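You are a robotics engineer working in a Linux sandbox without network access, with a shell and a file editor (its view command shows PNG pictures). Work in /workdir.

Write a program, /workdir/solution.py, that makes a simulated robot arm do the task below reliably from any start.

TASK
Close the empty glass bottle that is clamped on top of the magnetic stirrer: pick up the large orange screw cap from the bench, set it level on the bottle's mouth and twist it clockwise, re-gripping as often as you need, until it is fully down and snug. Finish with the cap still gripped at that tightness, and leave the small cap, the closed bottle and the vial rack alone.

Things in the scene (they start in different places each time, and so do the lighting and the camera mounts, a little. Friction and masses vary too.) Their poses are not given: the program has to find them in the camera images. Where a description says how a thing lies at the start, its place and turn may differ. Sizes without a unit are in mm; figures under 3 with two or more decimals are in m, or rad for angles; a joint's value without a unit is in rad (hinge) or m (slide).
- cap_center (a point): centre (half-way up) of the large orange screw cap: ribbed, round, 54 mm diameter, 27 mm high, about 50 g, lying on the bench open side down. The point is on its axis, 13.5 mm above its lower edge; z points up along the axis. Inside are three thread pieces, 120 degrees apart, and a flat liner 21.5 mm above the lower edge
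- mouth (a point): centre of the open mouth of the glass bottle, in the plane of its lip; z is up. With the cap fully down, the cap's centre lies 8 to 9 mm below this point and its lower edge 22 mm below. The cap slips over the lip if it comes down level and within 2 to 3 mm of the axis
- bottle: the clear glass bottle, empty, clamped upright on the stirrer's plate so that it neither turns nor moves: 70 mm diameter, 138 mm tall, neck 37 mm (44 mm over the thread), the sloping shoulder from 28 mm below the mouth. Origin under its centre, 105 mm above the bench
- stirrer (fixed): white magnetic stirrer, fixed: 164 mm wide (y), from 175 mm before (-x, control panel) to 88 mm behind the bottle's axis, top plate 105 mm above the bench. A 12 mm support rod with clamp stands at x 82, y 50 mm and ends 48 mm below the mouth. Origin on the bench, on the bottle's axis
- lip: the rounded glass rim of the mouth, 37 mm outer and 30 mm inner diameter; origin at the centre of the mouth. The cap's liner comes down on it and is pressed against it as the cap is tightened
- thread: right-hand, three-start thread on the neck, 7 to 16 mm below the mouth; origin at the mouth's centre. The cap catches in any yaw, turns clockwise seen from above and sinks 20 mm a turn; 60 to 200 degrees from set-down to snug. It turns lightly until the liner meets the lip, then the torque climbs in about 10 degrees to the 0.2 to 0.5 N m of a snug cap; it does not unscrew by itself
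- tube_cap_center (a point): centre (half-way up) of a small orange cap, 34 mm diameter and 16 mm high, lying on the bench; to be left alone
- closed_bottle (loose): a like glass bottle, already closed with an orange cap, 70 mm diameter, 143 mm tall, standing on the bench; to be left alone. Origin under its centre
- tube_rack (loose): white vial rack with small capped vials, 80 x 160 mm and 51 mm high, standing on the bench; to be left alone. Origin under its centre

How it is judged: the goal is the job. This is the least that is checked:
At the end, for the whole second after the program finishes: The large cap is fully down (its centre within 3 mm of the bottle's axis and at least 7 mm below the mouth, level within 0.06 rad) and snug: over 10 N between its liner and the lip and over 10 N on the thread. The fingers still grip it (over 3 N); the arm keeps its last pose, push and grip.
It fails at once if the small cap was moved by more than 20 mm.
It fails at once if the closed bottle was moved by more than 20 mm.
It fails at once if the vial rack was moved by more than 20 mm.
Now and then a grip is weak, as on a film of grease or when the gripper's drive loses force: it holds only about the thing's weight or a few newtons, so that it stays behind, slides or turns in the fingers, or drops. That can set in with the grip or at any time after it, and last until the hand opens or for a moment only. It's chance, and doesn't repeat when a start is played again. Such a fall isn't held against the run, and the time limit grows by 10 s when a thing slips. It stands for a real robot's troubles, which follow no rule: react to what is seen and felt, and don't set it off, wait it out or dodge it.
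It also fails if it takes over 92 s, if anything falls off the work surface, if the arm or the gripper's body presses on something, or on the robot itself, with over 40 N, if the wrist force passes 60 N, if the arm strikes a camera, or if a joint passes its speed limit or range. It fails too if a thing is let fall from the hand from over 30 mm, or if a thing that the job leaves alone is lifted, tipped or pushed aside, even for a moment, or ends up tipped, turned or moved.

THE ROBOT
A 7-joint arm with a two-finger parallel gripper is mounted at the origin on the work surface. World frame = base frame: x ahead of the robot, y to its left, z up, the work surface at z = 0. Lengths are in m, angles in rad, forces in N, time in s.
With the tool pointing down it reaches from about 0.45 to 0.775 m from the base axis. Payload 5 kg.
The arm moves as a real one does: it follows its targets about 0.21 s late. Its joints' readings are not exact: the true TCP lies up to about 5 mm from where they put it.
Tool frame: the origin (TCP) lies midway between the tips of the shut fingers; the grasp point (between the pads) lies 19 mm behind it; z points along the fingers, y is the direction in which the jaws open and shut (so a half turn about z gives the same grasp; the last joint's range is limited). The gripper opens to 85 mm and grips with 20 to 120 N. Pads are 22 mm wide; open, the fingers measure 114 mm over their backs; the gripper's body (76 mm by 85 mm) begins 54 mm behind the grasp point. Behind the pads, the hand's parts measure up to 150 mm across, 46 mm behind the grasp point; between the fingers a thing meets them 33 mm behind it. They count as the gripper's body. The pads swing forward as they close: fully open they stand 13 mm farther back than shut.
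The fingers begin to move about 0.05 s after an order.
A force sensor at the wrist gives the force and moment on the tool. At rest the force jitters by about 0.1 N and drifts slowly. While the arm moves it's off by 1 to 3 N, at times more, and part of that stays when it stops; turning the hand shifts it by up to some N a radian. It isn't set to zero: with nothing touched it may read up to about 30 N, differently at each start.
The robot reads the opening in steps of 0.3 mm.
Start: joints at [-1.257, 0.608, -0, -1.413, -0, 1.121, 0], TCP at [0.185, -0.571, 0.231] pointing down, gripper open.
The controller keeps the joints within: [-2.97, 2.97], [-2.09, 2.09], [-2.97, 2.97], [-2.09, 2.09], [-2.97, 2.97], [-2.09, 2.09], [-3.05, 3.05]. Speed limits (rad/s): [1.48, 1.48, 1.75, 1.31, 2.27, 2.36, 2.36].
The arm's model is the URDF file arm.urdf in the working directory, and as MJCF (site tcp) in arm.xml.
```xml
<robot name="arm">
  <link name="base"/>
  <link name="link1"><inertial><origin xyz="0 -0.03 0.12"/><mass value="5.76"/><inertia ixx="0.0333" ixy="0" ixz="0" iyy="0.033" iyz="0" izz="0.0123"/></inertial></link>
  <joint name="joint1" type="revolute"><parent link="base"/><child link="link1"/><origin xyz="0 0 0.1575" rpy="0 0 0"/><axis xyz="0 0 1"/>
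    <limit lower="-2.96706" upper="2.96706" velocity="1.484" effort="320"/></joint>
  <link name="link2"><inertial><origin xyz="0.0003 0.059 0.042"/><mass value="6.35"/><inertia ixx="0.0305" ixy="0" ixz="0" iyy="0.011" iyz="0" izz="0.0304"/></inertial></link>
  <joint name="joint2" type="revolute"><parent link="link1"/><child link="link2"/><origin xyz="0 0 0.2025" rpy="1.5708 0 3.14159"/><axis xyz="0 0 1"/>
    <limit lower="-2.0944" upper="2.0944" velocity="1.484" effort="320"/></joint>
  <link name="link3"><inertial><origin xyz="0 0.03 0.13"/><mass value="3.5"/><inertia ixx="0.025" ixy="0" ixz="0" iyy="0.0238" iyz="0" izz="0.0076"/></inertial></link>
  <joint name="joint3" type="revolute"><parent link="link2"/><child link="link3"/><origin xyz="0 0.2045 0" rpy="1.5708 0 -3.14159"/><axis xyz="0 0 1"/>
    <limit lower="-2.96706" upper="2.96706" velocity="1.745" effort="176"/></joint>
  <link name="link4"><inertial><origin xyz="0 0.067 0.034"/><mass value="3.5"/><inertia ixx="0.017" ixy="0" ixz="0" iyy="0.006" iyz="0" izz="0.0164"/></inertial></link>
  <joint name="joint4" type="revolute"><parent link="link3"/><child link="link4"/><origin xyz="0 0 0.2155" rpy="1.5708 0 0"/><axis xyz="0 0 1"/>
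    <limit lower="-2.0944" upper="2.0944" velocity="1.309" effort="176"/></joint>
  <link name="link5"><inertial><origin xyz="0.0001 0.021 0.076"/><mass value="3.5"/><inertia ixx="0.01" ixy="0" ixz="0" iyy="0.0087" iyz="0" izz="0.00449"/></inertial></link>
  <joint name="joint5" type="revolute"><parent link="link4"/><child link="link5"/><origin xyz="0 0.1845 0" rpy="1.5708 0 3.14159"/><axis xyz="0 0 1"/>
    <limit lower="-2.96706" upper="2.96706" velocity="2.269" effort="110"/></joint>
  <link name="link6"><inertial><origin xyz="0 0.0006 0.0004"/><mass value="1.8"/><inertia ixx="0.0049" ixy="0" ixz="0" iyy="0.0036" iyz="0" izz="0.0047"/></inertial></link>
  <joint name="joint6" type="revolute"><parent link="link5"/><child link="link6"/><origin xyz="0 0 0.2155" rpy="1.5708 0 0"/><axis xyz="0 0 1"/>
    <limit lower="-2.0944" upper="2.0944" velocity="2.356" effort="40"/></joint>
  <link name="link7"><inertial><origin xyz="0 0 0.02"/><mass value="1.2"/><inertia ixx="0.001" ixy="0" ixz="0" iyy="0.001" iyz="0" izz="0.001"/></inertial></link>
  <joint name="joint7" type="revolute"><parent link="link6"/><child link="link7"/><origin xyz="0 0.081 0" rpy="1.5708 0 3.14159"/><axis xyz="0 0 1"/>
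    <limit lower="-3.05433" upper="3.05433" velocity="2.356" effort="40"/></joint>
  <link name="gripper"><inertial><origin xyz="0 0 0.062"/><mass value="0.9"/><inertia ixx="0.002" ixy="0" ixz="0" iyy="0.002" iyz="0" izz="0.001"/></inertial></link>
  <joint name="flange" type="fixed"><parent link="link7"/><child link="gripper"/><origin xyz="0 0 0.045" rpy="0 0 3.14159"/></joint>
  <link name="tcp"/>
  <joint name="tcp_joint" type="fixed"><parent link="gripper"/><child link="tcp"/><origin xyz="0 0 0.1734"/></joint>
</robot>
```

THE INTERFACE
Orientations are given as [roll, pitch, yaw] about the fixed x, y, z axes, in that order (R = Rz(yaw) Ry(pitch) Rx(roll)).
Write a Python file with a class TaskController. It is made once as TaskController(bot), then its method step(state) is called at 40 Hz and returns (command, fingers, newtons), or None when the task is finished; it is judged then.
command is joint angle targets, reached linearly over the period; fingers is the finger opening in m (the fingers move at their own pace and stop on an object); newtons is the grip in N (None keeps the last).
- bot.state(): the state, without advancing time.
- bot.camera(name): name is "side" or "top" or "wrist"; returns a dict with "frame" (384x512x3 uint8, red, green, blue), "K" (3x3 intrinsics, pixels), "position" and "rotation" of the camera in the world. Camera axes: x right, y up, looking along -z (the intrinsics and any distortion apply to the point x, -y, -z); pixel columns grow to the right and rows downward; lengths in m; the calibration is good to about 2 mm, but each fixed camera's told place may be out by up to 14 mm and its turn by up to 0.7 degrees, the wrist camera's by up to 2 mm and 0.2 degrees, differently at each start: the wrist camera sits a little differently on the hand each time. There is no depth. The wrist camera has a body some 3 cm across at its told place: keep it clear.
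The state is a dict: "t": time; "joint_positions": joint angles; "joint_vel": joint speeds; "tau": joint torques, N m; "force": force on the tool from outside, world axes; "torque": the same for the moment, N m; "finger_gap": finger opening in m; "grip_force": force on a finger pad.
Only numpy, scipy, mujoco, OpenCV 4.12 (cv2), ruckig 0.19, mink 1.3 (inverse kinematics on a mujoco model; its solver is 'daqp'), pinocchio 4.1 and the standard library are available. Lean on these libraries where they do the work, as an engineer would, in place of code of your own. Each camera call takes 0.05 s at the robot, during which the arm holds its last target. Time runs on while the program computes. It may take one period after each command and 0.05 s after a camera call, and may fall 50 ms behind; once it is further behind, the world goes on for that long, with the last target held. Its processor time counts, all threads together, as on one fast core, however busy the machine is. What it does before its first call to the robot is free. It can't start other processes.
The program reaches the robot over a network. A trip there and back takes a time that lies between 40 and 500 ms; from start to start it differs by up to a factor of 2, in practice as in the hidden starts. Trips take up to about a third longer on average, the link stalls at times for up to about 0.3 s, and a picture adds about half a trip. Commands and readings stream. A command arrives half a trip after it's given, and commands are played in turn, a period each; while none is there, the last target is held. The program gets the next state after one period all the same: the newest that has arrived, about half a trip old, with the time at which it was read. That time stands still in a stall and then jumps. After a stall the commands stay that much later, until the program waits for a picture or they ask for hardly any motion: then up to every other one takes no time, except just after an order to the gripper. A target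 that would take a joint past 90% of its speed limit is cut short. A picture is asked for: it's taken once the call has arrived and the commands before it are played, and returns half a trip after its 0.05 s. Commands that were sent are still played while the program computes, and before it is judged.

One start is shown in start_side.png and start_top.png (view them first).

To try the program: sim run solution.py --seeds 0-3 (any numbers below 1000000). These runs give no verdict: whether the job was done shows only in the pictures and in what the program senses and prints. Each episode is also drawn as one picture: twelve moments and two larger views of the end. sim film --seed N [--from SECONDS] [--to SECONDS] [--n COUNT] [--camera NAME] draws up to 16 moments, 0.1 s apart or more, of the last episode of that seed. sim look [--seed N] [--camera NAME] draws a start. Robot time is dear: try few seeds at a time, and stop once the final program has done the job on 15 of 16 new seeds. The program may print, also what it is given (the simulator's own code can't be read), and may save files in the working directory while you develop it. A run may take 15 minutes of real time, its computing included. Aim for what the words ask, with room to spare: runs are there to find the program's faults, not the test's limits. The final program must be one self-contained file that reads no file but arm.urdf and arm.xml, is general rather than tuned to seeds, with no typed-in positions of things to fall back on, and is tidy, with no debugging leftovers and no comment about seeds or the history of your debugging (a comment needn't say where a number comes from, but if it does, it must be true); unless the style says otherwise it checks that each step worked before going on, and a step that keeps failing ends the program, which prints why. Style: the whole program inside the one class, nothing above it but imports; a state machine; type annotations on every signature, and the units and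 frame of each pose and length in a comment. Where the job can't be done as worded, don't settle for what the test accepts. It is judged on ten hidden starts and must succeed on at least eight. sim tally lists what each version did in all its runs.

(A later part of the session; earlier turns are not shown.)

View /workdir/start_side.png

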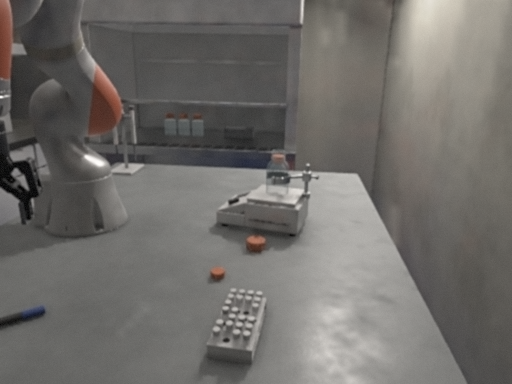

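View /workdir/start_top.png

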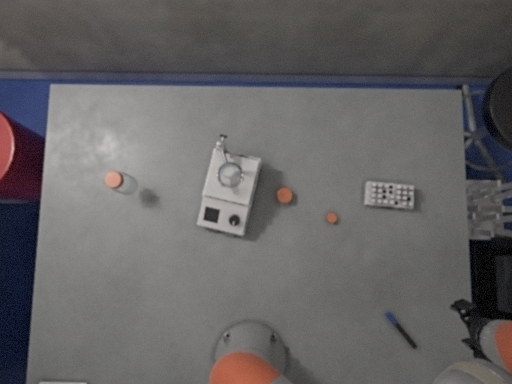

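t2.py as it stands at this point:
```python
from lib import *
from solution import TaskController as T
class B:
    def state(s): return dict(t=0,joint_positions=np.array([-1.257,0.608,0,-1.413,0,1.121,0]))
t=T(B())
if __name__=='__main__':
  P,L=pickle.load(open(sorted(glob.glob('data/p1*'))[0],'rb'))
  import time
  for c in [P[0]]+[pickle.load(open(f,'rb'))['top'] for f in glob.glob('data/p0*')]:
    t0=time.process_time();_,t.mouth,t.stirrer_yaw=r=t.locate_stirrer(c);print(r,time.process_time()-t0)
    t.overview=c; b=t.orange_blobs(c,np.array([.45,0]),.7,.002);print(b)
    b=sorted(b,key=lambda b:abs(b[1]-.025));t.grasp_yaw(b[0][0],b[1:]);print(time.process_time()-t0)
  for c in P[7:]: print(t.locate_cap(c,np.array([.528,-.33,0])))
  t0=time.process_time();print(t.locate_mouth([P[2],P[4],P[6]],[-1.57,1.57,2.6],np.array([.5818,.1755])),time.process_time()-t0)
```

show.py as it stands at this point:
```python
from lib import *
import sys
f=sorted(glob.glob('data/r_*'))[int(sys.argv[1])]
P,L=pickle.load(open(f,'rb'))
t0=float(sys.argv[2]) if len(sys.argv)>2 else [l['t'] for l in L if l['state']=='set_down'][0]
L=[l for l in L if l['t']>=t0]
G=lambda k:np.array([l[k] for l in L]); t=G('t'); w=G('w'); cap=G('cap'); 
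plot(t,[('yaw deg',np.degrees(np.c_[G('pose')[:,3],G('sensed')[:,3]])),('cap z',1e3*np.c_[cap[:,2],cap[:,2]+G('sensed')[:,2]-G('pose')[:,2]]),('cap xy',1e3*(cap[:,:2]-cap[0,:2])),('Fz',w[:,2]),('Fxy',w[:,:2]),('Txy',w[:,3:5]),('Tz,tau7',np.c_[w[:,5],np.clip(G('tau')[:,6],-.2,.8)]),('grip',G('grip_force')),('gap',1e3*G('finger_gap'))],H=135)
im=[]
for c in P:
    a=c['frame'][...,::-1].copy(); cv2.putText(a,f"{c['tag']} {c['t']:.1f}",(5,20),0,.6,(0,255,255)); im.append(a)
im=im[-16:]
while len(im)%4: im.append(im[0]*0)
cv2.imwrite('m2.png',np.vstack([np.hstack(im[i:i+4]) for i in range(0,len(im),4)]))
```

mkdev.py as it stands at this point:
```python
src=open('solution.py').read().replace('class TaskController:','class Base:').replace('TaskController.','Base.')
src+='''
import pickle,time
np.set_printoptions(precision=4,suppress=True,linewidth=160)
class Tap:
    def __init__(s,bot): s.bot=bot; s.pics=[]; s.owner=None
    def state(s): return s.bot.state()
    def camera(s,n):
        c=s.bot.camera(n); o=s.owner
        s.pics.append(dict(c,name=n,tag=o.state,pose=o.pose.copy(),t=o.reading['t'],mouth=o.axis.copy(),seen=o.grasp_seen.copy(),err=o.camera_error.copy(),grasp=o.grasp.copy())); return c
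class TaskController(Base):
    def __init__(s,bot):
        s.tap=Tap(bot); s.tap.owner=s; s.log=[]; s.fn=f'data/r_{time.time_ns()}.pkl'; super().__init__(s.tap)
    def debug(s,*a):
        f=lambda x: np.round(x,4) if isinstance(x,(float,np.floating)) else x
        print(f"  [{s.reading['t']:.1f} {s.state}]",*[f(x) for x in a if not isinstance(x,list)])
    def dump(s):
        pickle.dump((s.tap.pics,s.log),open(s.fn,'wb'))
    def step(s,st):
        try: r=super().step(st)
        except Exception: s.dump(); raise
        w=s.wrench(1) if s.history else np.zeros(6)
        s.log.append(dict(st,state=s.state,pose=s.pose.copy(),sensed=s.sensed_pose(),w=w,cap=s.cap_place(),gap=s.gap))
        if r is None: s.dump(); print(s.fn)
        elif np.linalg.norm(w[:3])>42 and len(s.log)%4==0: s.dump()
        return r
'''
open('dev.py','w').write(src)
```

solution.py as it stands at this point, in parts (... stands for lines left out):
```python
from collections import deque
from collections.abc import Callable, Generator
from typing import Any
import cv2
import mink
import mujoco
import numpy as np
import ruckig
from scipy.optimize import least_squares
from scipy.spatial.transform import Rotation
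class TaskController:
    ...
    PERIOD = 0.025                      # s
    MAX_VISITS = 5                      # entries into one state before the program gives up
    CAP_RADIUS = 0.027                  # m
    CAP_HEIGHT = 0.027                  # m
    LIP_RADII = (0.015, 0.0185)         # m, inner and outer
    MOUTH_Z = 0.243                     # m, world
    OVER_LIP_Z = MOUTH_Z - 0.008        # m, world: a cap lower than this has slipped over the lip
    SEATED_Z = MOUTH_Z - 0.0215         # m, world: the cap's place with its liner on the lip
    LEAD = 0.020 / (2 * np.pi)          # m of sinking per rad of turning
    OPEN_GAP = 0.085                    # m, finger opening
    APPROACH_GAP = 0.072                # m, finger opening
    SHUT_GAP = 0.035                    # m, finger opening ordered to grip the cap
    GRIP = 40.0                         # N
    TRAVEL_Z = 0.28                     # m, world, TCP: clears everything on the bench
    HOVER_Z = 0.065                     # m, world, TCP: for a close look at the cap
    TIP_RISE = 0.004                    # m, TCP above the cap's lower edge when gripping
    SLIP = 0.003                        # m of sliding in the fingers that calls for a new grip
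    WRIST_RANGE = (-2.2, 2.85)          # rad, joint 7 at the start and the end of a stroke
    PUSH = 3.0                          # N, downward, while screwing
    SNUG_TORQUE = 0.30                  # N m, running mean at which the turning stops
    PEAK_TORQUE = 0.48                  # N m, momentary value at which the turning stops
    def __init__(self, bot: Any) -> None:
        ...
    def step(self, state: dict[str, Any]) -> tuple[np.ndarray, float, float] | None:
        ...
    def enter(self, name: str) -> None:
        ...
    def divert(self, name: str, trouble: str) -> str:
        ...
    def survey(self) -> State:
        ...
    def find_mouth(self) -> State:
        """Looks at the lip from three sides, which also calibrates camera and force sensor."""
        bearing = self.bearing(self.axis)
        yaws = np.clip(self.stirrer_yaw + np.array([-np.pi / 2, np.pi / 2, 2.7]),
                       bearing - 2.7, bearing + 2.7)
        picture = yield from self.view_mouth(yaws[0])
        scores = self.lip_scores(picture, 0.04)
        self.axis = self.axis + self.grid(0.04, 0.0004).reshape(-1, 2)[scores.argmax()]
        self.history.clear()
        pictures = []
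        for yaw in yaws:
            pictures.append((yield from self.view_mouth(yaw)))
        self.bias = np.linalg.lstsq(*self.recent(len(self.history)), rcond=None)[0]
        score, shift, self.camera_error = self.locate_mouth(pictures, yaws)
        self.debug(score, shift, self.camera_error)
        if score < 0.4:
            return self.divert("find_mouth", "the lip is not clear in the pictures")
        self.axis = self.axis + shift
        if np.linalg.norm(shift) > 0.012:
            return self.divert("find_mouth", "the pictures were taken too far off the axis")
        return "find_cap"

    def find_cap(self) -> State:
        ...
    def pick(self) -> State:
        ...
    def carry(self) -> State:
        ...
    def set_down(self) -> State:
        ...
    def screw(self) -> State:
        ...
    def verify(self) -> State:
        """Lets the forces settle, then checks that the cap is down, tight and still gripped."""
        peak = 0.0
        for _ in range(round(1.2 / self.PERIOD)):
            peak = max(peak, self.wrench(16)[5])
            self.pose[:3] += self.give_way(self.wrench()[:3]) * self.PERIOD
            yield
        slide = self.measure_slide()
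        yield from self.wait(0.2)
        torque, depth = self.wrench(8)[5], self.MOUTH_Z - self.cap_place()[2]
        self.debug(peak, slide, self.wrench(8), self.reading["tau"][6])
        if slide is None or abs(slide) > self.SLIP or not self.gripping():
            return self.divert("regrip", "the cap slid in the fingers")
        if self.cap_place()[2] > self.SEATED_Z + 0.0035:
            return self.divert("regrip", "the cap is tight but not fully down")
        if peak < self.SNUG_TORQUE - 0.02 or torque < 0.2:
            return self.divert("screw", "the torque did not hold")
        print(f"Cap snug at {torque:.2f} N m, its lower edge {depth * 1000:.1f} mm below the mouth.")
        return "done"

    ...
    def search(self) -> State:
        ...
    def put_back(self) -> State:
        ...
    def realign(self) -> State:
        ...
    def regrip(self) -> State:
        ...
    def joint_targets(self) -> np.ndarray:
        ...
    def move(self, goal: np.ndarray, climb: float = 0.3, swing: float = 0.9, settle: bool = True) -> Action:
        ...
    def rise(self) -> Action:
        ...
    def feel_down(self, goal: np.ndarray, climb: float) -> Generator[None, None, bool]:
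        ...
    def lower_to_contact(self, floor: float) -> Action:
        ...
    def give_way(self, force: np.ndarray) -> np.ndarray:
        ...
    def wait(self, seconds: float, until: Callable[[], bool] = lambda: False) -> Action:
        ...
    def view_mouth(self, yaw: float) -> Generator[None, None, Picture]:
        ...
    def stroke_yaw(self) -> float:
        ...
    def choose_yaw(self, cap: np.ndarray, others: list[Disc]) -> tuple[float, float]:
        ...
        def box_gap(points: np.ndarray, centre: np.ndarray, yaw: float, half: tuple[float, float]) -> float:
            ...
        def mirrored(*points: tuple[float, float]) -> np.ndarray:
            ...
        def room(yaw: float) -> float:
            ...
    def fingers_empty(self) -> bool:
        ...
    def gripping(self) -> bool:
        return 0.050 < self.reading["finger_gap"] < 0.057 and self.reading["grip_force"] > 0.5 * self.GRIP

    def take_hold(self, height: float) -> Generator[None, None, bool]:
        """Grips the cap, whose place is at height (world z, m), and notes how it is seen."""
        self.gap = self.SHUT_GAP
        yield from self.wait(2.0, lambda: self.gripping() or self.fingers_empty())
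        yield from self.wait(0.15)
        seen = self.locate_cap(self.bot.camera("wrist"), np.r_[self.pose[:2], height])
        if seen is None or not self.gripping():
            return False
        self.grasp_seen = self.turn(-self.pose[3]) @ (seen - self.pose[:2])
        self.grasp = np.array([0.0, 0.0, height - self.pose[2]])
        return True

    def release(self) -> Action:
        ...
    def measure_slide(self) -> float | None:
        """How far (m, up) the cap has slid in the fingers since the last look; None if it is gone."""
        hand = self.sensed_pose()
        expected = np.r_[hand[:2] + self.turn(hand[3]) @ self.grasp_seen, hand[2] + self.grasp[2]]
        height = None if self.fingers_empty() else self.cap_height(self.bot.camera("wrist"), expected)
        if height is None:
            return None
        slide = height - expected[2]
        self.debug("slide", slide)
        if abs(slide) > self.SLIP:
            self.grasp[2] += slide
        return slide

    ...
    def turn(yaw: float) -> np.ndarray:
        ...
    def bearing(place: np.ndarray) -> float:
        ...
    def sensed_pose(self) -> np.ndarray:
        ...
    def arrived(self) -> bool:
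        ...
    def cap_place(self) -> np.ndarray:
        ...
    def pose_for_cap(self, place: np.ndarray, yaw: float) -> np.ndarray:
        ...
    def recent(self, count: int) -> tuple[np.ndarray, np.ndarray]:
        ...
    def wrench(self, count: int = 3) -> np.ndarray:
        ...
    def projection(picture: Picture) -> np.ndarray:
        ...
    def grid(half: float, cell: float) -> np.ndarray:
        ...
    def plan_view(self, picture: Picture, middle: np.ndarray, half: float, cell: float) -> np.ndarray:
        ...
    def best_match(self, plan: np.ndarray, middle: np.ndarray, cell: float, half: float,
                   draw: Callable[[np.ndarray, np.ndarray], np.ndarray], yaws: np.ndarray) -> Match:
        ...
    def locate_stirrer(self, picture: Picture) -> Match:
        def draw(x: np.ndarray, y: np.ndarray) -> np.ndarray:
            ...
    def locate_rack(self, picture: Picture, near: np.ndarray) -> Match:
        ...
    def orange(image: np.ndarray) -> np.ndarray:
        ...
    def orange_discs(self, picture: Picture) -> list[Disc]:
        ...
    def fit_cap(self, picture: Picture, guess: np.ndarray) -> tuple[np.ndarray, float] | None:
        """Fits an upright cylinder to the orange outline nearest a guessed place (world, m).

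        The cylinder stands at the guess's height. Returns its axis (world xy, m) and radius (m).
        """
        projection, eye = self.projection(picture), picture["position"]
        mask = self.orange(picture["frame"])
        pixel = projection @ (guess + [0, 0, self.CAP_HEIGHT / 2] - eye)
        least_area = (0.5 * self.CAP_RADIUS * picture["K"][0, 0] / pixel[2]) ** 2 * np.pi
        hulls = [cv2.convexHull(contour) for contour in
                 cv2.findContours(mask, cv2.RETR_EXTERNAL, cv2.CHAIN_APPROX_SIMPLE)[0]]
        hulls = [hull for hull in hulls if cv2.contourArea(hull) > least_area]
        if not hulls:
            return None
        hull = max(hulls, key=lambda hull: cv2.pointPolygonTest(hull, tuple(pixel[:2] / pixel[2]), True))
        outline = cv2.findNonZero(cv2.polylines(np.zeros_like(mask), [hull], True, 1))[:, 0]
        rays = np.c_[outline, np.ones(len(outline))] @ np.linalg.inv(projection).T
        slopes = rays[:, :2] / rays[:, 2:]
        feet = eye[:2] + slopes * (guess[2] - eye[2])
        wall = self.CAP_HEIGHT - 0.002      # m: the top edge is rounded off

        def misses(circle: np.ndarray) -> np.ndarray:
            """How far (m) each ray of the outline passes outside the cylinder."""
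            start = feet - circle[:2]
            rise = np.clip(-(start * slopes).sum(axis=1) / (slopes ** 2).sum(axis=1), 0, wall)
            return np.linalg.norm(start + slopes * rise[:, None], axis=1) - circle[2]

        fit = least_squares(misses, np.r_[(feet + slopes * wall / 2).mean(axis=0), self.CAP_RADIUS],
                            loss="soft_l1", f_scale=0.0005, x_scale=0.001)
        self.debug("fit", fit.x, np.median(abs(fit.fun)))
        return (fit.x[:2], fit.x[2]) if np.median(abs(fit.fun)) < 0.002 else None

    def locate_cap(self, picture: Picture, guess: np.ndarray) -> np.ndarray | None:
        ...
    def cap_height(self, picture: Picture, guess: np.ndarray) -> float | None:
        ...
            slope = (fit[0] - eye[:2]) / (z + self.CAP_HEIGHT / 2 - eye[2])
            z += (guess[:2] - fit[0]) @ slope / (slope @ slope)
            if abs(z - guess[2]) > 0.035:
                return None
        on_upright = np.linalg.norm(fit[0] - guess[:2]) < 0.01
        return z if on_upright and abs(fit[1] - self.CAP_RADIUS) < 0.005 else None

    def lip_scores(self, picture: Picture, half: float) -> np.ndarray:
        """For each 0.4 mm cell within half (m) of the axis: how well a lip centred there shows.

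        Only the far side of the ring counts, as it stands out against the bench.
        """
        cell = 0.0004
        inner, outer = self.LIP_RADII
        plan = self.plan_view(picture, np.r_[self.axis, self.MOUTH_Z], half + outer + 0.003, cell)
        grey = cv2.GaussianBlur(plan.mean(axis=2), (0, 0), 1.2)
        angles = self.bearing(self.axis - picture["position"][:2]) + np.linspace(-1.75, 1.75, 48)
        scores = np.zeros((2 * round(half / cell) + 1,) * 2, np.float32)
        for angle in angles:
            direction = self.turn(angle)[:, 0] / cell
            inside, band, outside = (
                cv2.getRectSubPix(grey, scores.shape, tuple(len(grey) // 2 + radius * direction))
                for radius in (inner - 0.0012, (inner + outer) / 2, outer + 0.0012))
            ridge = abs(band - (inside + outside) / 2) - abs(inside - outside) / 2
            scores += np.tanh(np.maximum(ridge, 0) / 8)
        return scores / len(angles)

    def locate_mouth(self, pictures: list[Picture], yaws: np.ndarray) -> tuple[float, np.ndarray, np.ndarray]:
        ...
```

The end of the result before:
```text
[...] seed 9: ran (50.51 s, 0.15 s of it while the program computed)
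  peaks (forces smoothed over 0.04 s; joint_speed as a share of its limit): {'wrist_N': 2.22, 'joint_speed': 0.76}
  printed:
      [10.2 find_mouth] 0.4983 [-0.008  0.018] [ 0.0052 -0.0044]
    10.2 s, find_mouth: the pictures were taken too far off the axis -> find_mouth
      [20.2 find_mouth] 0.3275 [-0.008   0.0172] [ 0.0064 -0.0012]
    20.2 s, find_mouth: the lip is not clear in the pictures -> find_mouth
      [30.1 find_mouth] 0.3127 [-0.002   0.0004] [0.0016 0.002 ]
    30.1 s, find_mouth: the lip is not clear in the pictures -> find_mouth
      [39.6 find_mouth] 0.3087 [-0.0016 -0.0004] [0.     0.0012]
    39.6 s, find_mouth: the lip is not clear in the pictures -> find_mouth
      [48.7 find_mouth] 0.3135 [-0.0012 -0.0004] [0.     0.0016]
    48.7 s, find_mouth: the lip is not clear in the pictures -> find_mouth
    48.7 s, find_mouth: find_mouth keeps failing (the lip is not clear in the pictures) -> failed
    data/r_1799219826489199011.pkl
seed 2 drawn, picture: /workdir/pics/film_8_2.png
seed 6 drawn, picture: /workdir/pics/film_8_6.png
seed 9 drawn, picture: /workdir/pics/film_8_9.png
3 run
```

```bash
cd /workdir; cat > t3.py <<'E'
from t2 import *
t.debug=lambda *a:None
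fs=['data/r_1799219826480093524.pkl','data/r_1799219826479739854.pkl','data/r_1799219826489199011.pkl']
rows=[]
for f in fs:
    P,L=pickle.load(open(f,'rb')); M=[c for c in P if c['tag']=='find_mouth']
    rows.append(np.hstack([c['frame'][...,::-1] for c in M[:4]]))
    print([c['mouth'] for c in M[::2]])
    print([(c,r) for c,r in t.orange_discs(P[0])])
cv2.imwrite('m2.png',np.vstack(rows))
E
python t3.py; python - <<'E'
import glob;print(sorted(glob.glob('/workdir/data/r_*')))
E
python show.py 1 29; cp m1.png m3.png;  python t3.py >/dev/null
```

View /workdir/m2.png

View /workdir/m3.png

```text
[array([0.558, 0.104]), array([0.5604, 0.112 ])]
[(array([ 0.5788, -0.244 ]), 0.026654599339742867), (array([ 0.6809, -0.2462]), 0.016195287778099022), (array([0.6362, 0.4566]), 0.03023550881198871)]
[array([0.554, 0.108]), array([0.542 , 0.0808]), array([0.5388, 0.0976]), array([0.538 , 0.1032])]
[(array([ 0.5276, -0.226 ]), 0.019015783725757567), (array([ 0.6028, -0.0928]), 0.027754457742221763), (array([0.5677, 0.4997]), 0.027616489409343154)]
[array([0.602, 0.112]), array([0.5956, 0.08  ]), array([0.5876, 0.098 ]), array([0.6012, 0.0764]), array([0.6012, 0.0764]), array([0.608 , 0.0684]), array([0.608 , 0.0684]), array([0.6084, 0.0676]), array([0.6084, 0.0676]), array([0.608 , 0.0676])]
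[(array([ 0.6218, -0.1985]), 0.019082623241951212), (array([ 0.6016, -0.1213]), 0.02802835705319874), (array([0.6205, 0.5449]), 0.030715964947381283)]
['/workdir/data/r_1799219450149409282.pkl', '/workdir/data/r_1799219826479739854.pkl', '/workdir/data/r_1799219826480093524.pkl', '/workdir/data/r_1799219826489199011.pkl']
```

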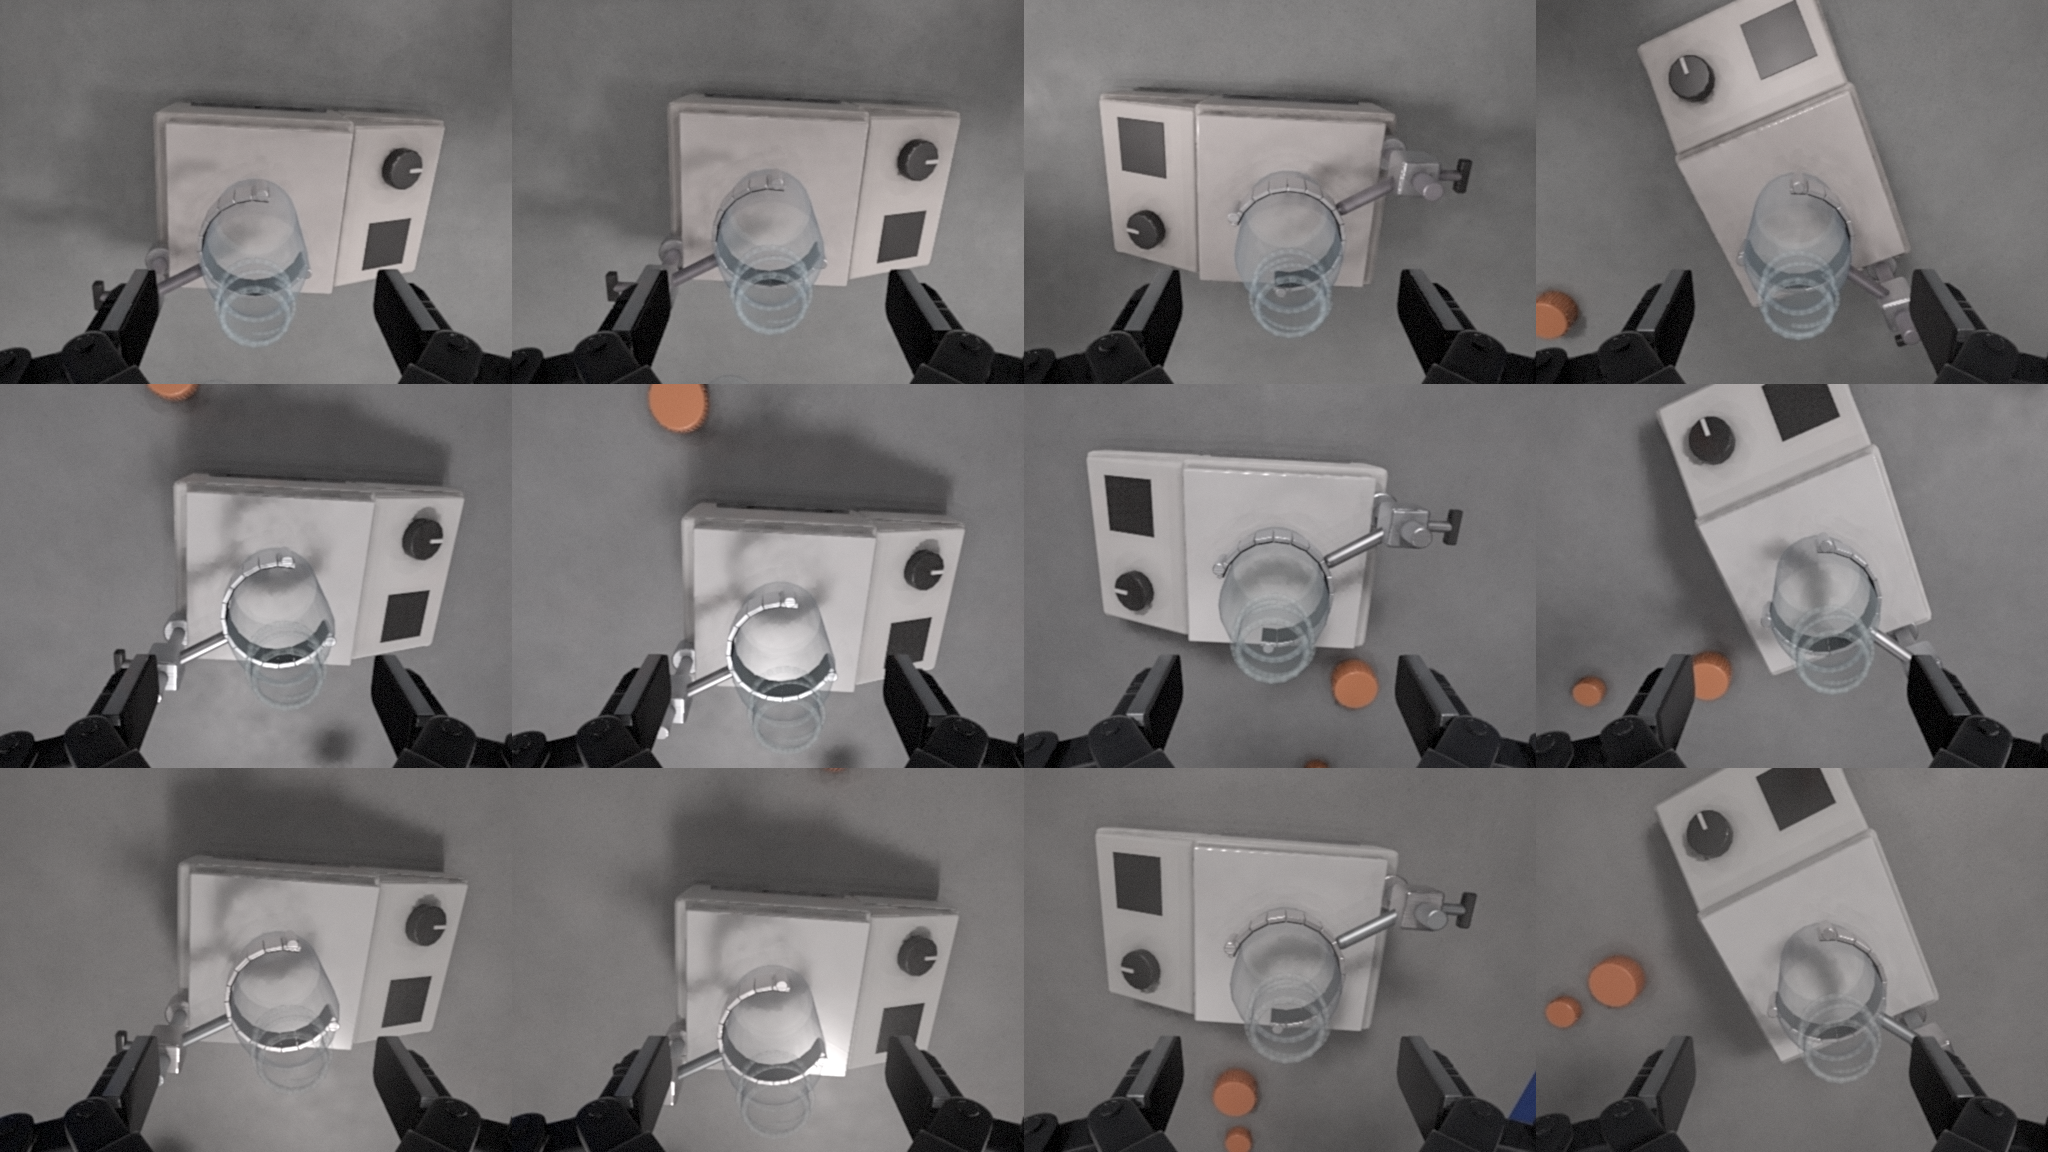

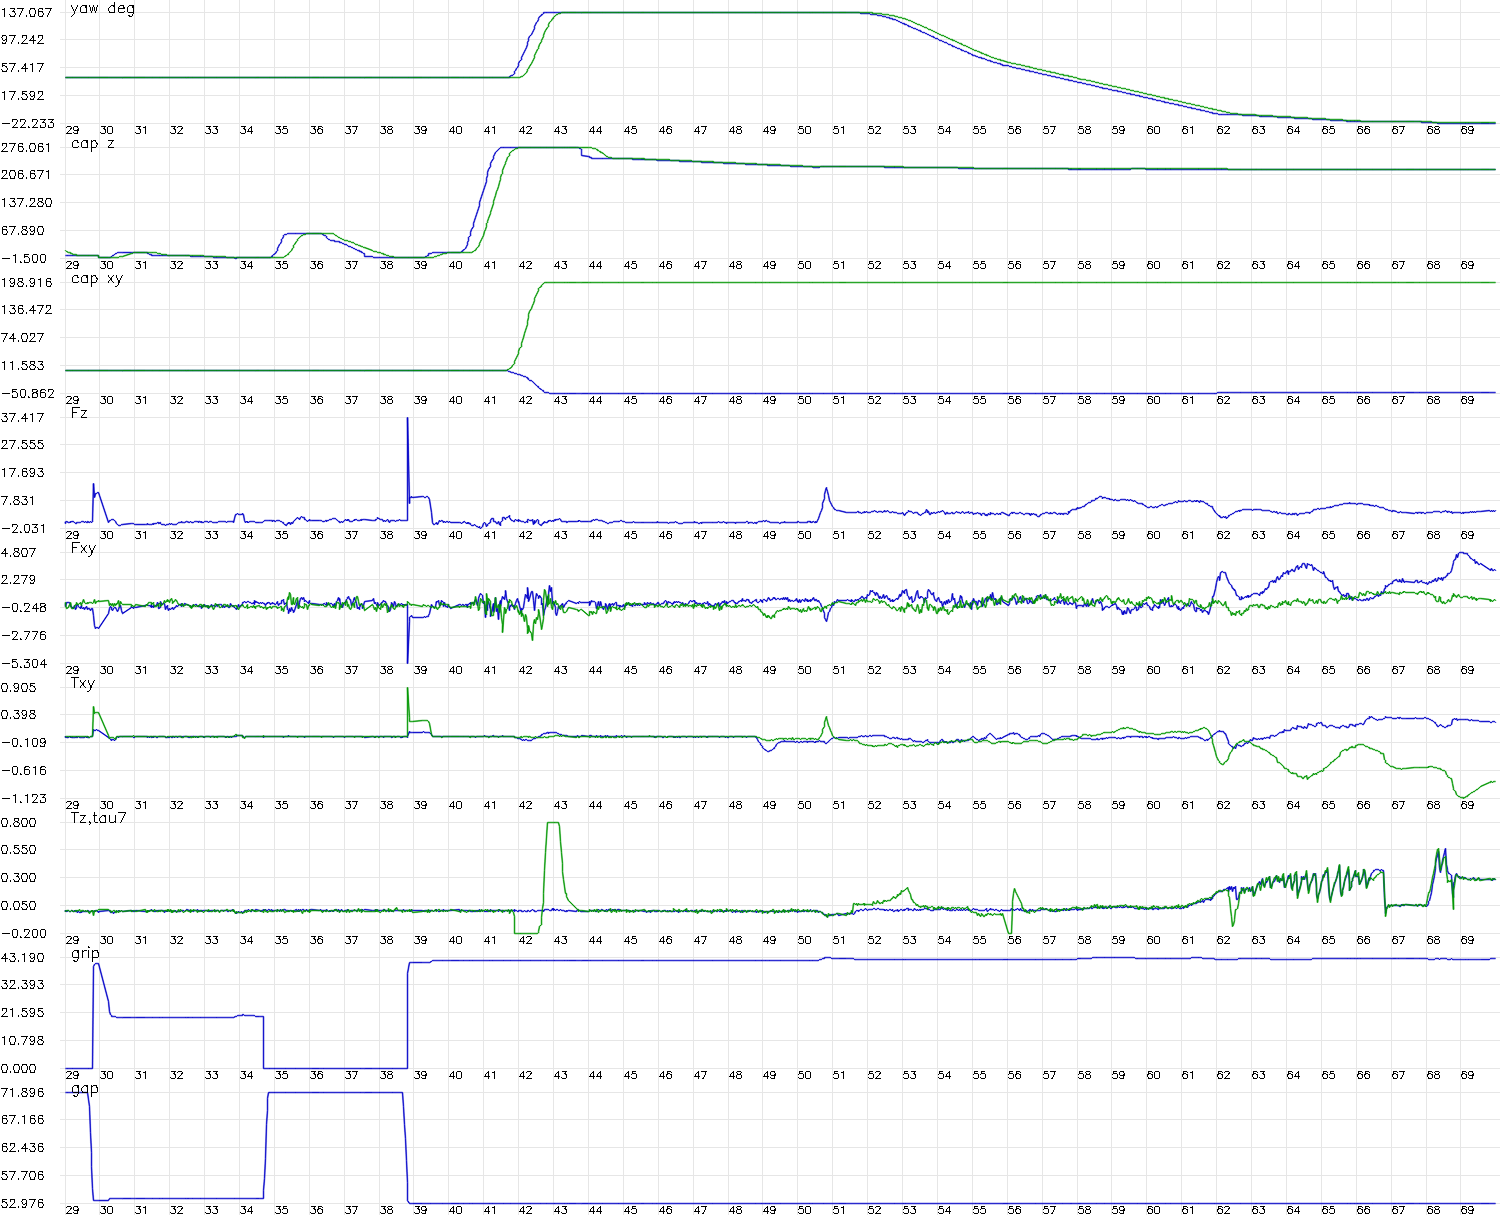

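```bash
cd /workdir; cat > t4.py <<'E'
from t2 import *
t.debug=lambda *a:None
def lip(self,picture,half,sat=3,col=0,span=1.75,bl=1.2):
    cell = 0.0004; inner, outer = self.LIP_RADII
    plan = cv2.GaussianBlur(self.plan_view(picture, np.r_[self.axis, self.MOUTH_Z], half + outer + 0.003, cell),(0,0),bl)
    grey=plan.mean(2); tint=(plan[...,1]+plan[...,2])/2-plan[...,0]
    angles = self.bearing(self.axis - picture["position"][:2]) + np.linspace(-span,span, 48)
    S = np.zeros((2 * round(half / cell) + 1,) * 2, np.float32)
    for angle in angles:
        d = self.turn(angle)[:, 0] / cell
        g=lambda im:[cv2.getRectSubPix(im, S.shape, tuple(len(grey) // 2 + r * d)) for r in (inner - 0.0012, (inner + outer) / 2, outer + 0.0012)]
        i,b,o=g(grey); r=np.maximum(abs(b-(i+o)/2)-abs(i-o)/2,0)
        s=np.tanh(r/sat)
        if col:
            i,b,o=g(tint); s=(s+np.tanh(np.maximum(b-np.maximum(i,o),0)/col))/2
        S+=s
    return S/48
def joint(maps,yaws):
    cell=.0004;count=len(maps[0])//2-20; best=np.zeros((2*count+1,)*2,'f4'); E=np.zeros(best.shape+(2,))
    for e in t.grid(.0056,cell).reshape(-1,2):
        if np.hypot(*e)>.0058: continue
        tot=sum(cv2.getRectSubPix(m,best.shape,tuple(len(m)//2+t.turn(y)@e/cell)) for m,y in zip(maps,yaws))/len(maps)
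        E[tot>best]=e; best=np.maximum(best,tot)
    _,v,_,l=cv2.minMaxLoc(best); b=best.copy(); cv2.circle(b,l,7,0,-1)
    return round(v,2),round(float(b.max()),2),t.axis+(np.array(l)-count)*cell,E[l[1],l[0]]*1e3
if __name__=='__main__':
  img=[]
  for f in sorted(glob.glob('data/r_*'))[:4]:
    P,L=pickle.load(open(f,'rb')); M=[c for c in P if c['tag']=='find_mouth']; M=[M[0],M[2],M[3]]
    t.axis=t.locate_stirrer(P[0])[1]; print(f,t.axis); row=[]
    for kw in (dict(sat=8),dict(sat=3),dict(sat=3,col=1.5),dict(sat=2,col=1,span=2.2)):
        maps=[lip(t,c,.04,**kw) for c in M]; print(kw,joint(maps,[c['pose'][3] for c in M]))
        if kw.get('col')==1.5 or kw==dict(sat=3): row+=maps
    for c in M[:1]:
        p=t.plan_view(c,np.r_[t.axis,.243],.04,.0004); row.append(((p[...,1]+p[...,2])/2-p[...,0]+10)/25); row.append((p.mean(2)-90)/80)
    img.append(np.hstack(row))
  cv2.imwrite('m1.png',np.clip(np.vstack(img)*255,0,255).astype('u1'))
E
python t4.py
```

View /workdir/m1.png

```text
data/r_1799219450149409282.pkl [0.582 0.172]
{'sat': 8} (0.89, 0.65, array([0.5832, 0.1764]), array([ 2. , -0.8]))
{'sat': 3} (0.95, 0.76, array([0.5828, 0.1764]), array([ 1.6, -1.2]))
{'sat': 3, 'col': 1.5} (0.49, 0.4, array([0.5828, 0.1764]), array([ 1.6, -1.2]))
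{'sat': 2, 'col': 1, 'span': 2.2} (0.49, 0.44, array([0.5832, 0.176 ]), array([ 2.8, -0.8]))
data/r_1799219826479739854.pkl [0.554 0.108]
{'sat': 8} (0.8, 0.62, array([0.5404, 0.1052]), array([-1.6, -0.8]))
{'sat': 3} (0.92, 0.82, array([0.54  , 0.1036]), array([ 0., -2.]))
{'sat': 3, 'col': 1.5} (0.76, 0.57, array([0.5408, 0.1052]), array([-0.4, -0.8]))
{'sat': 2, 'col': 1, 'span': 2.2} (0.76, 0.59, array([0.5408, 0.1052]), array([-0.4, -0.8]))
data/r_1799219826480093524.pkl [0.558 0.104]
{'sat': 8} (0.94, 0.62, array([0.5616, 0.1108]), array([-1.2, -1.2]))
{'sat': 3} (0.98, 0.72, array([0.5616, 0.1108]), array([-1.6, -1.2]))
{'sat': 3, 'col': 1.5} (0.9, 0.56, array([0.562 , 0.1108]), array([-0.4, -1.2]))
{'sat': 2, 'col': 1, 'span': 2.2} (0.87, 0.58, array([0.5624, 0.1108]), array([-0.4, -1.2]))
data/r_1799219826489199011.pkl [0.602 0.112]
{'sat': 8} (0.72, 0.65, array([0.5892, 0.1024]), array([ 0.8, -2. ]))
{'sat': 3} (0.84, 0.75, array([0.5892, 0.1028]), array([ 0.8, -2. ]))
{'sat': 3, 'col': 1.5} (0.63, 0.46, array([0.5896, 0.1032]), array([ 1.2, -1.2]))
{'sat': 2, 'col': 1, 'span': 2.2} (0.64, 0.51, array([0.5888, 0.1032]), array([ 0.8, -1.6]))
```

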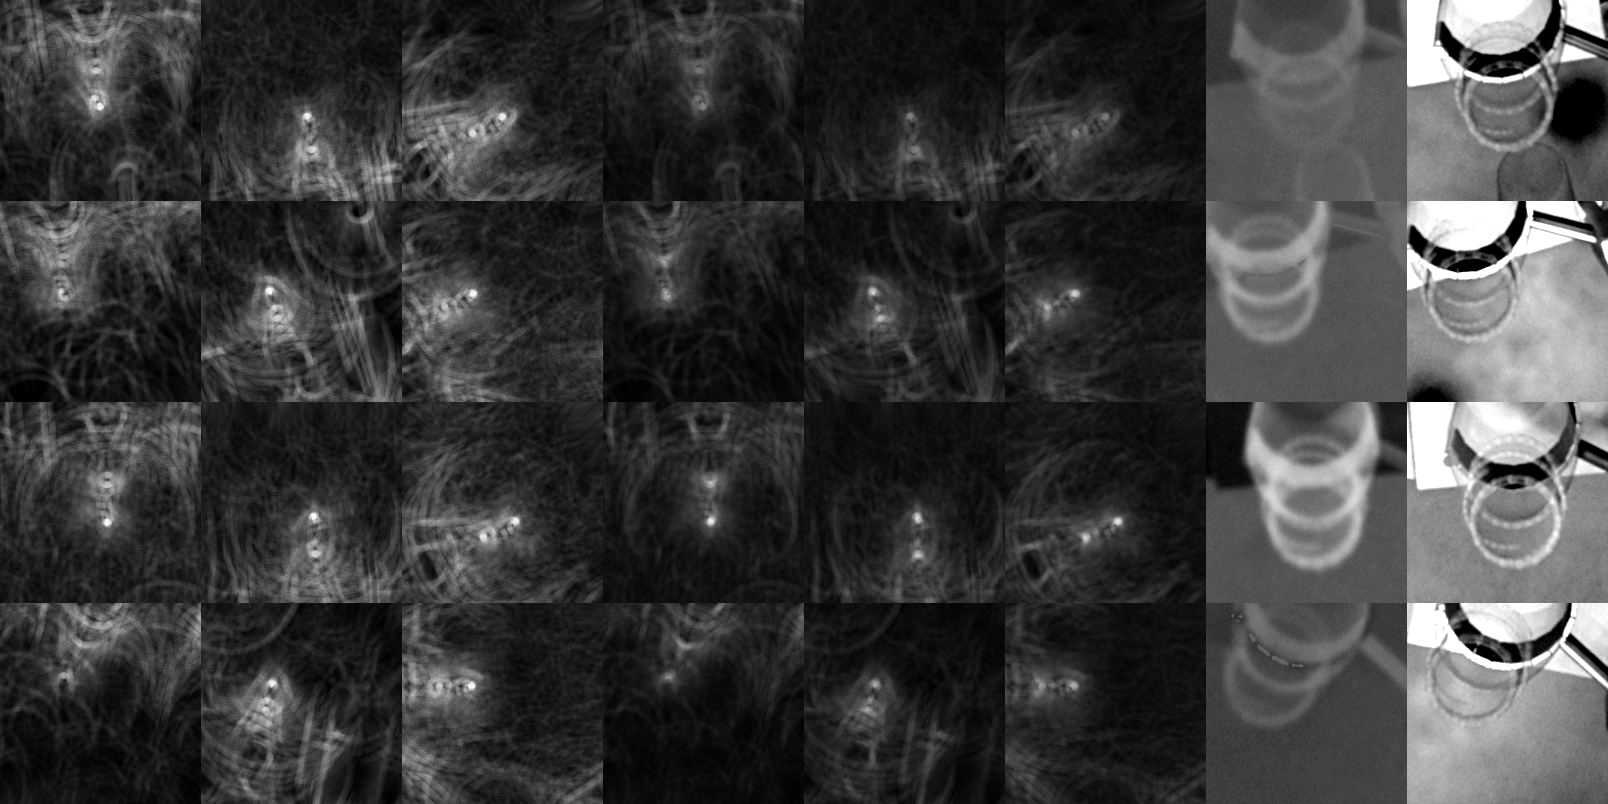

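```bash
cd /workdir; python - <<'E'
s=open('solution.py').read()
def rep(a,b):
    global s
    assert s.count(a)==1,a
    s=s.replace(a,b)
def between(a,b,new):
    global s
    i=s.index(a); j=s.index(b,i) if b else len(s)
    s=s[:i]+new+s[j:]
between("        bearing = self.bearing(self.axis)\n        yaws","        self.history.clear()",
"""        bearing = self.bearing(self.axis)
        sides = np.array([-np.pi / 2, np.pi / 2, 2.7]) - 0.2 * (self.visits["find_mouth"] - 1)
        yaws = np.clip(self.stirrer_yaw + sides, bearing - 2.7, bearing + 2.7)
        pictures = [(yield from self.view_mouth(yaws[0]))]
""")
rep("""        pictures = []
        for yaw in yaws:
""","""        for yaw in yaws[1:]:
""")
rep("np.linalg.norm(shift) > 0.012","np.linalg.norm(shift) > 0.02")
between("    def lip_scores",None,'''    def lip_scores(self, picture: Picture, half: float, cell: float) -> np.ndarray:
        """For each cell within half (m) of the axis: how well a lip centred there shows, 0 to 1.

        The lip is a band that differs from what lies on both sides of it, in brightness and by
        the glass's tint. Only its far side counts, as that is seen against the bench.
        """
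        inner, outer = self.LIP_RADII
        middle = np.r_[self.axis, self.MOUTH_Z - 0.001]     # world, m: the rim is rounded
        plan = cv2.GaussianBlur(self.plan_view(picture, middle, half + outer + 0.003, cell), (0, 0), 1.2)
        grey, tint = plan.mean(axis=2), plan[..., 1:].mean(axis=2) - plan[..., 0]
        angles = self.bearing(self.axis - picture["position"][:2]) + np.linspace(-1.75, 1.75, 40)
        scores = np.zeros((2 * round(half / cell) + 1,) * 2, np.float32)
        for angle in angles:
            spots = [tuple(len(plan) // 2 + radius / cell * self.turn(angle)[:, 0])
                     for radius in (inner - 0.0012, (inner + outer) / 2, outer + 0.0012)]
            inside, band, outside = (cv2.getRectSubPix(grey, scores.shape, spot) for spot in spots)
            ridge = abs(band - (inside + outside) / 2) - abs(inside - outside) / 2
            scores += 0.6 * np.tanh(np.maximum(ridge, 0) / 5)
            inside, band, outside = (cv2.getRectSubPix(tint, scores.shape, spot) for spot in spots)
            scores += 0.4 * np.tanh(np.maximum(band - np.maximum(inside, outside), 0) / 1.5)
        return scores / len(angles)

    def locate_mouth(self, pictures: list[Picture], yaws: np.ndarray) -> tuple[float, np.ndarray, np.ndarray]:
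        """Score, shift of the axis (world xy, m) and camera error (hand xy, m) that suit all views."""
        cell, count = 0.0004, 80
        maps = [self.lip_scores(picture, 0.04, cell) for picture in pictures]
        errors = self.grid(0.0068, cell).reshape(-1, 2)
        fits = []
        for error in errors[np.linalg.norm(errors, axis=1) < 0.007]:
            total = sum(cv2.getRectSubPix(scores, (2 * count + 1,) * 2,
                                          tuple(len(scores) // 2 + self.turn(yaw) @ error / cell))
                        for scores, yaw in zip(maps, yaws))
            _, score, _, spot = cv2.minMaxLoc(total)
            fits.append((score / len(maps), (np.array(spot) - count) * cell, error))
        return max(fits, key=lambda fit: fit[0])
''')
rep('> 0.5 * self.GRIP','> 0.75 * self.GRIP')
rep("""        self.gap = self.SHUT_GAP
        yield from self.wait(2.0,""","""        for self.gap in np.linspace(self.gap, self.SHUT_GAP, 30):
            yield
        yield from self.wait(1.5,""")
rep("""        if peak < self.SNUG_TORQUE - 0.02 or torque < 0.2:
            return self.divert("screw", "the torque did not hold")
        print(f"Cap snug at {torque:.2f} N m,""","""        if torque < self.SNUG_TORQUE - 0.02:
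            return self.divert("screw", "the torque was only a passing peak")
        print(f"Cap tightened to {torque:.2f} N m,""")
rep("""        peak = 0.0
        for _ in range(round(1.2 / self.PERIOD)):
            peak = max(peak, self.wrench(16)[5])""","""        torque = 0.0
        for _ in range(round(1.2 / self.PERIOD)):
            torque = max(torque, self.wrench(16)[5])""")
rep("torque, depth = self.wrench(8)[5], self.MOUTH_Z - self.cap_place()[2]","depth = self.MOUTH_Z - self.cap_place()[2]")
rep("self.debug(peak,","self.debug(torque,")
rep('''        self.debug("fit", fit.x, np.median(abs(fit.fun)))\n''','')
rep('''        self.debug("slide", slide)\n''','''        self.debug("slide", slide)\n''')
open('solution.py','w').write(s)
E
cat > inj.py <<'E'
import sys
src=open('dev.py').read().replace('class TaskController(Base)','class Dev(Base)')
A='''
class TaskController(Dev):
    def set_down(s):
        if s.visits['set_down']==1:
            yield from s.move(s.pose+[.003,-.0035,0,0])
        return (yield from super().set_down())
    def verify(s):
        r=yield from super().verify()
        if r=='done' and not s.visits['regrip']: return s.divert('regrip','INJECTED')
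        if r=='done':
            yield from s.release(); out=[]
            for y in (1.57,-1.57):
                yield from s.move(np.r_[s.axis,s.pose[2],y+.2])
                f=s.fit_cap(s.bot.camera('wrist'),np.r_[s.axis,.221]); out.append(f[0]-s.axis)
            print('CAL centre',(out[0]+out[1])/2,'e',s.turn(-1.77)@(out[0]-out[1])/2,s.camera_error)
        return r
'''
B='''
class TaskController(Dev):
    def carry(s):
        if s.visits['carry']==1:
            yield from s.release()
        return (yield from super().carry())
    def set_down(s):
        r=yield from super().set_down()
        return s.divert('regrip','INJECTED') if not s.visits['regrip'] else r
'''
open('injA.py','w').write(src+A); open('injB.py','w').write(src+B)
E
python mkdev.py; python inj.py; sim run injA.py --seeds 9; sim run injB.py --seeds 3
```

```text
seed 9: ran (70.73 s, 0.1 s of it while the program computed)
  peaks (forces smoothed over 0.04 s; joint_speed as a share of its limit): {'wrist_N': 18.05, 'joint_speed': 0.76}
  printed:
      [8.7 find_mouth] 0.6266 [-0.0132 -0.0092] [ 0.     -0.0016]
      [8.7 find_cap] 0.6821 [0.4666 0.0797] 0.1
      [8.7 find_cap] 2.1817 0.038
      [16.8 pick] [-0.0008  0.     -0.004 ] [-0.0008 -0.002 ]
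      [18.1 pick] slide -0.0
      [21.7 carry] slide -0.0006
      [27.8 set_down] slide 0.0
      [27.8 set_down] [0.5918 0.0993 0.2368] [-0.5664  0.2297  4.2973  0.0722  0.2061  0.011 ] 0.0
    27.8 s, set_down: the cap came down on the lip -> realign
      [27.8 realign] [-0.023   0.0098]
      [35.5 set_down] slide 0.0
      [35.5 set_down] [0.59   0.1001 0.2291] [-1.8084  3.4005  3.1442  0.7789  0.3826 -0.006 ] 0.0
      [53.0 verify] slide 0.001
      [53.5 verify] 0.3819 0.001 [-1.6075  1.3524  2.9187  0.1538  0.3527  0.3624] 0.3638
    Cap tightened to 0.38 N m, its lower edge 22.1 mm below the mouth.
    53.5 s, verify: INJECTED -> regrip
      [57.8 regrip] 0.2237
      [63.6 verify] slide -0.0004
      [64.1 verify] 0.4351 -0.0004 [-1.4436  0.2241  3.0462  0.0471  0.3465  0.3492] 0.3394
    Cap tightened to 0.44 N m, its lower edge 18.9 mm below the mouth.
    CAL centre [ 0.0003 -0.0003] e [-0.0015 -0.0017] [ 0.     -0.0016]
    data/r_1799220027846512653.pkl
seed 9 drawn, picture: /workdir/pics/film_9_9.png
1 run
seed 3: ran (74.45 s, 0.23 s of it while the program computed)
  peaks (forces smoothed over 0.04 s; joint_speed as a share of its limit): {'wrist_N': 11.28, 'joint_speed': 0.76}
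  printed:
      [8.4 find_mouth] 0.7183 [0.0008 0.0124] [-0.0008 -0.0004]
      [8.4 find_cap] 0.7908 [ 0.5138 -0.4541] 0.0
      [8.4 find_cap] 1.1083 0.04
      [16.7 pick] [-0.0008  0.     -0.004 ] [-0.0016 -0.0011]
      [17.8 pick] slide -0.0001
    19.6 s, carry: the grip gave way on the way up -> put_back
    21.5 s, put_back: the cap fell on the way back -> search
      [25.0 find_cap] 0.796 [ 0.5151 -0.4546] 0.0
      [25.0 find_cap] 1.1121 0.04
      [32.5 pick] [-0.0008  0.     -0.004 ] [-0.0016 -0.0011]
      [33.5 pick] slide -0.0001
      [37.6 carry] slide -0.0001
      [44.7 set_down] slide 0.0005
      [44.7 set_down] [0.5268 0.0964 0.2283] [-0.3165 -0.079   4.0541 -0.02    0.0521 -0.0061] 0.0005
    44.7 s, set_down: INJECTED -> regrip
      [46.9 regrip] 0.2282
    50.1 s, regrip: the fingers have no firm hold -> regrip
      [52.4 regrip] 0.228
      [72.6 verify] slide 0.0001
      [73.0 verify] 0.3055 0.0001 [ 1.4166 -0.7456  3.5163 -0.3265 -0.4375  0.2229] 0.2042
    Cap tightened to 0.31 N m, its lower edge 22.9 mm below the mouth.
    data/r_1799220121640744080.pkl
seed 3 drawn, picture: /workdir/pics/film_10_3.png
1 run
```

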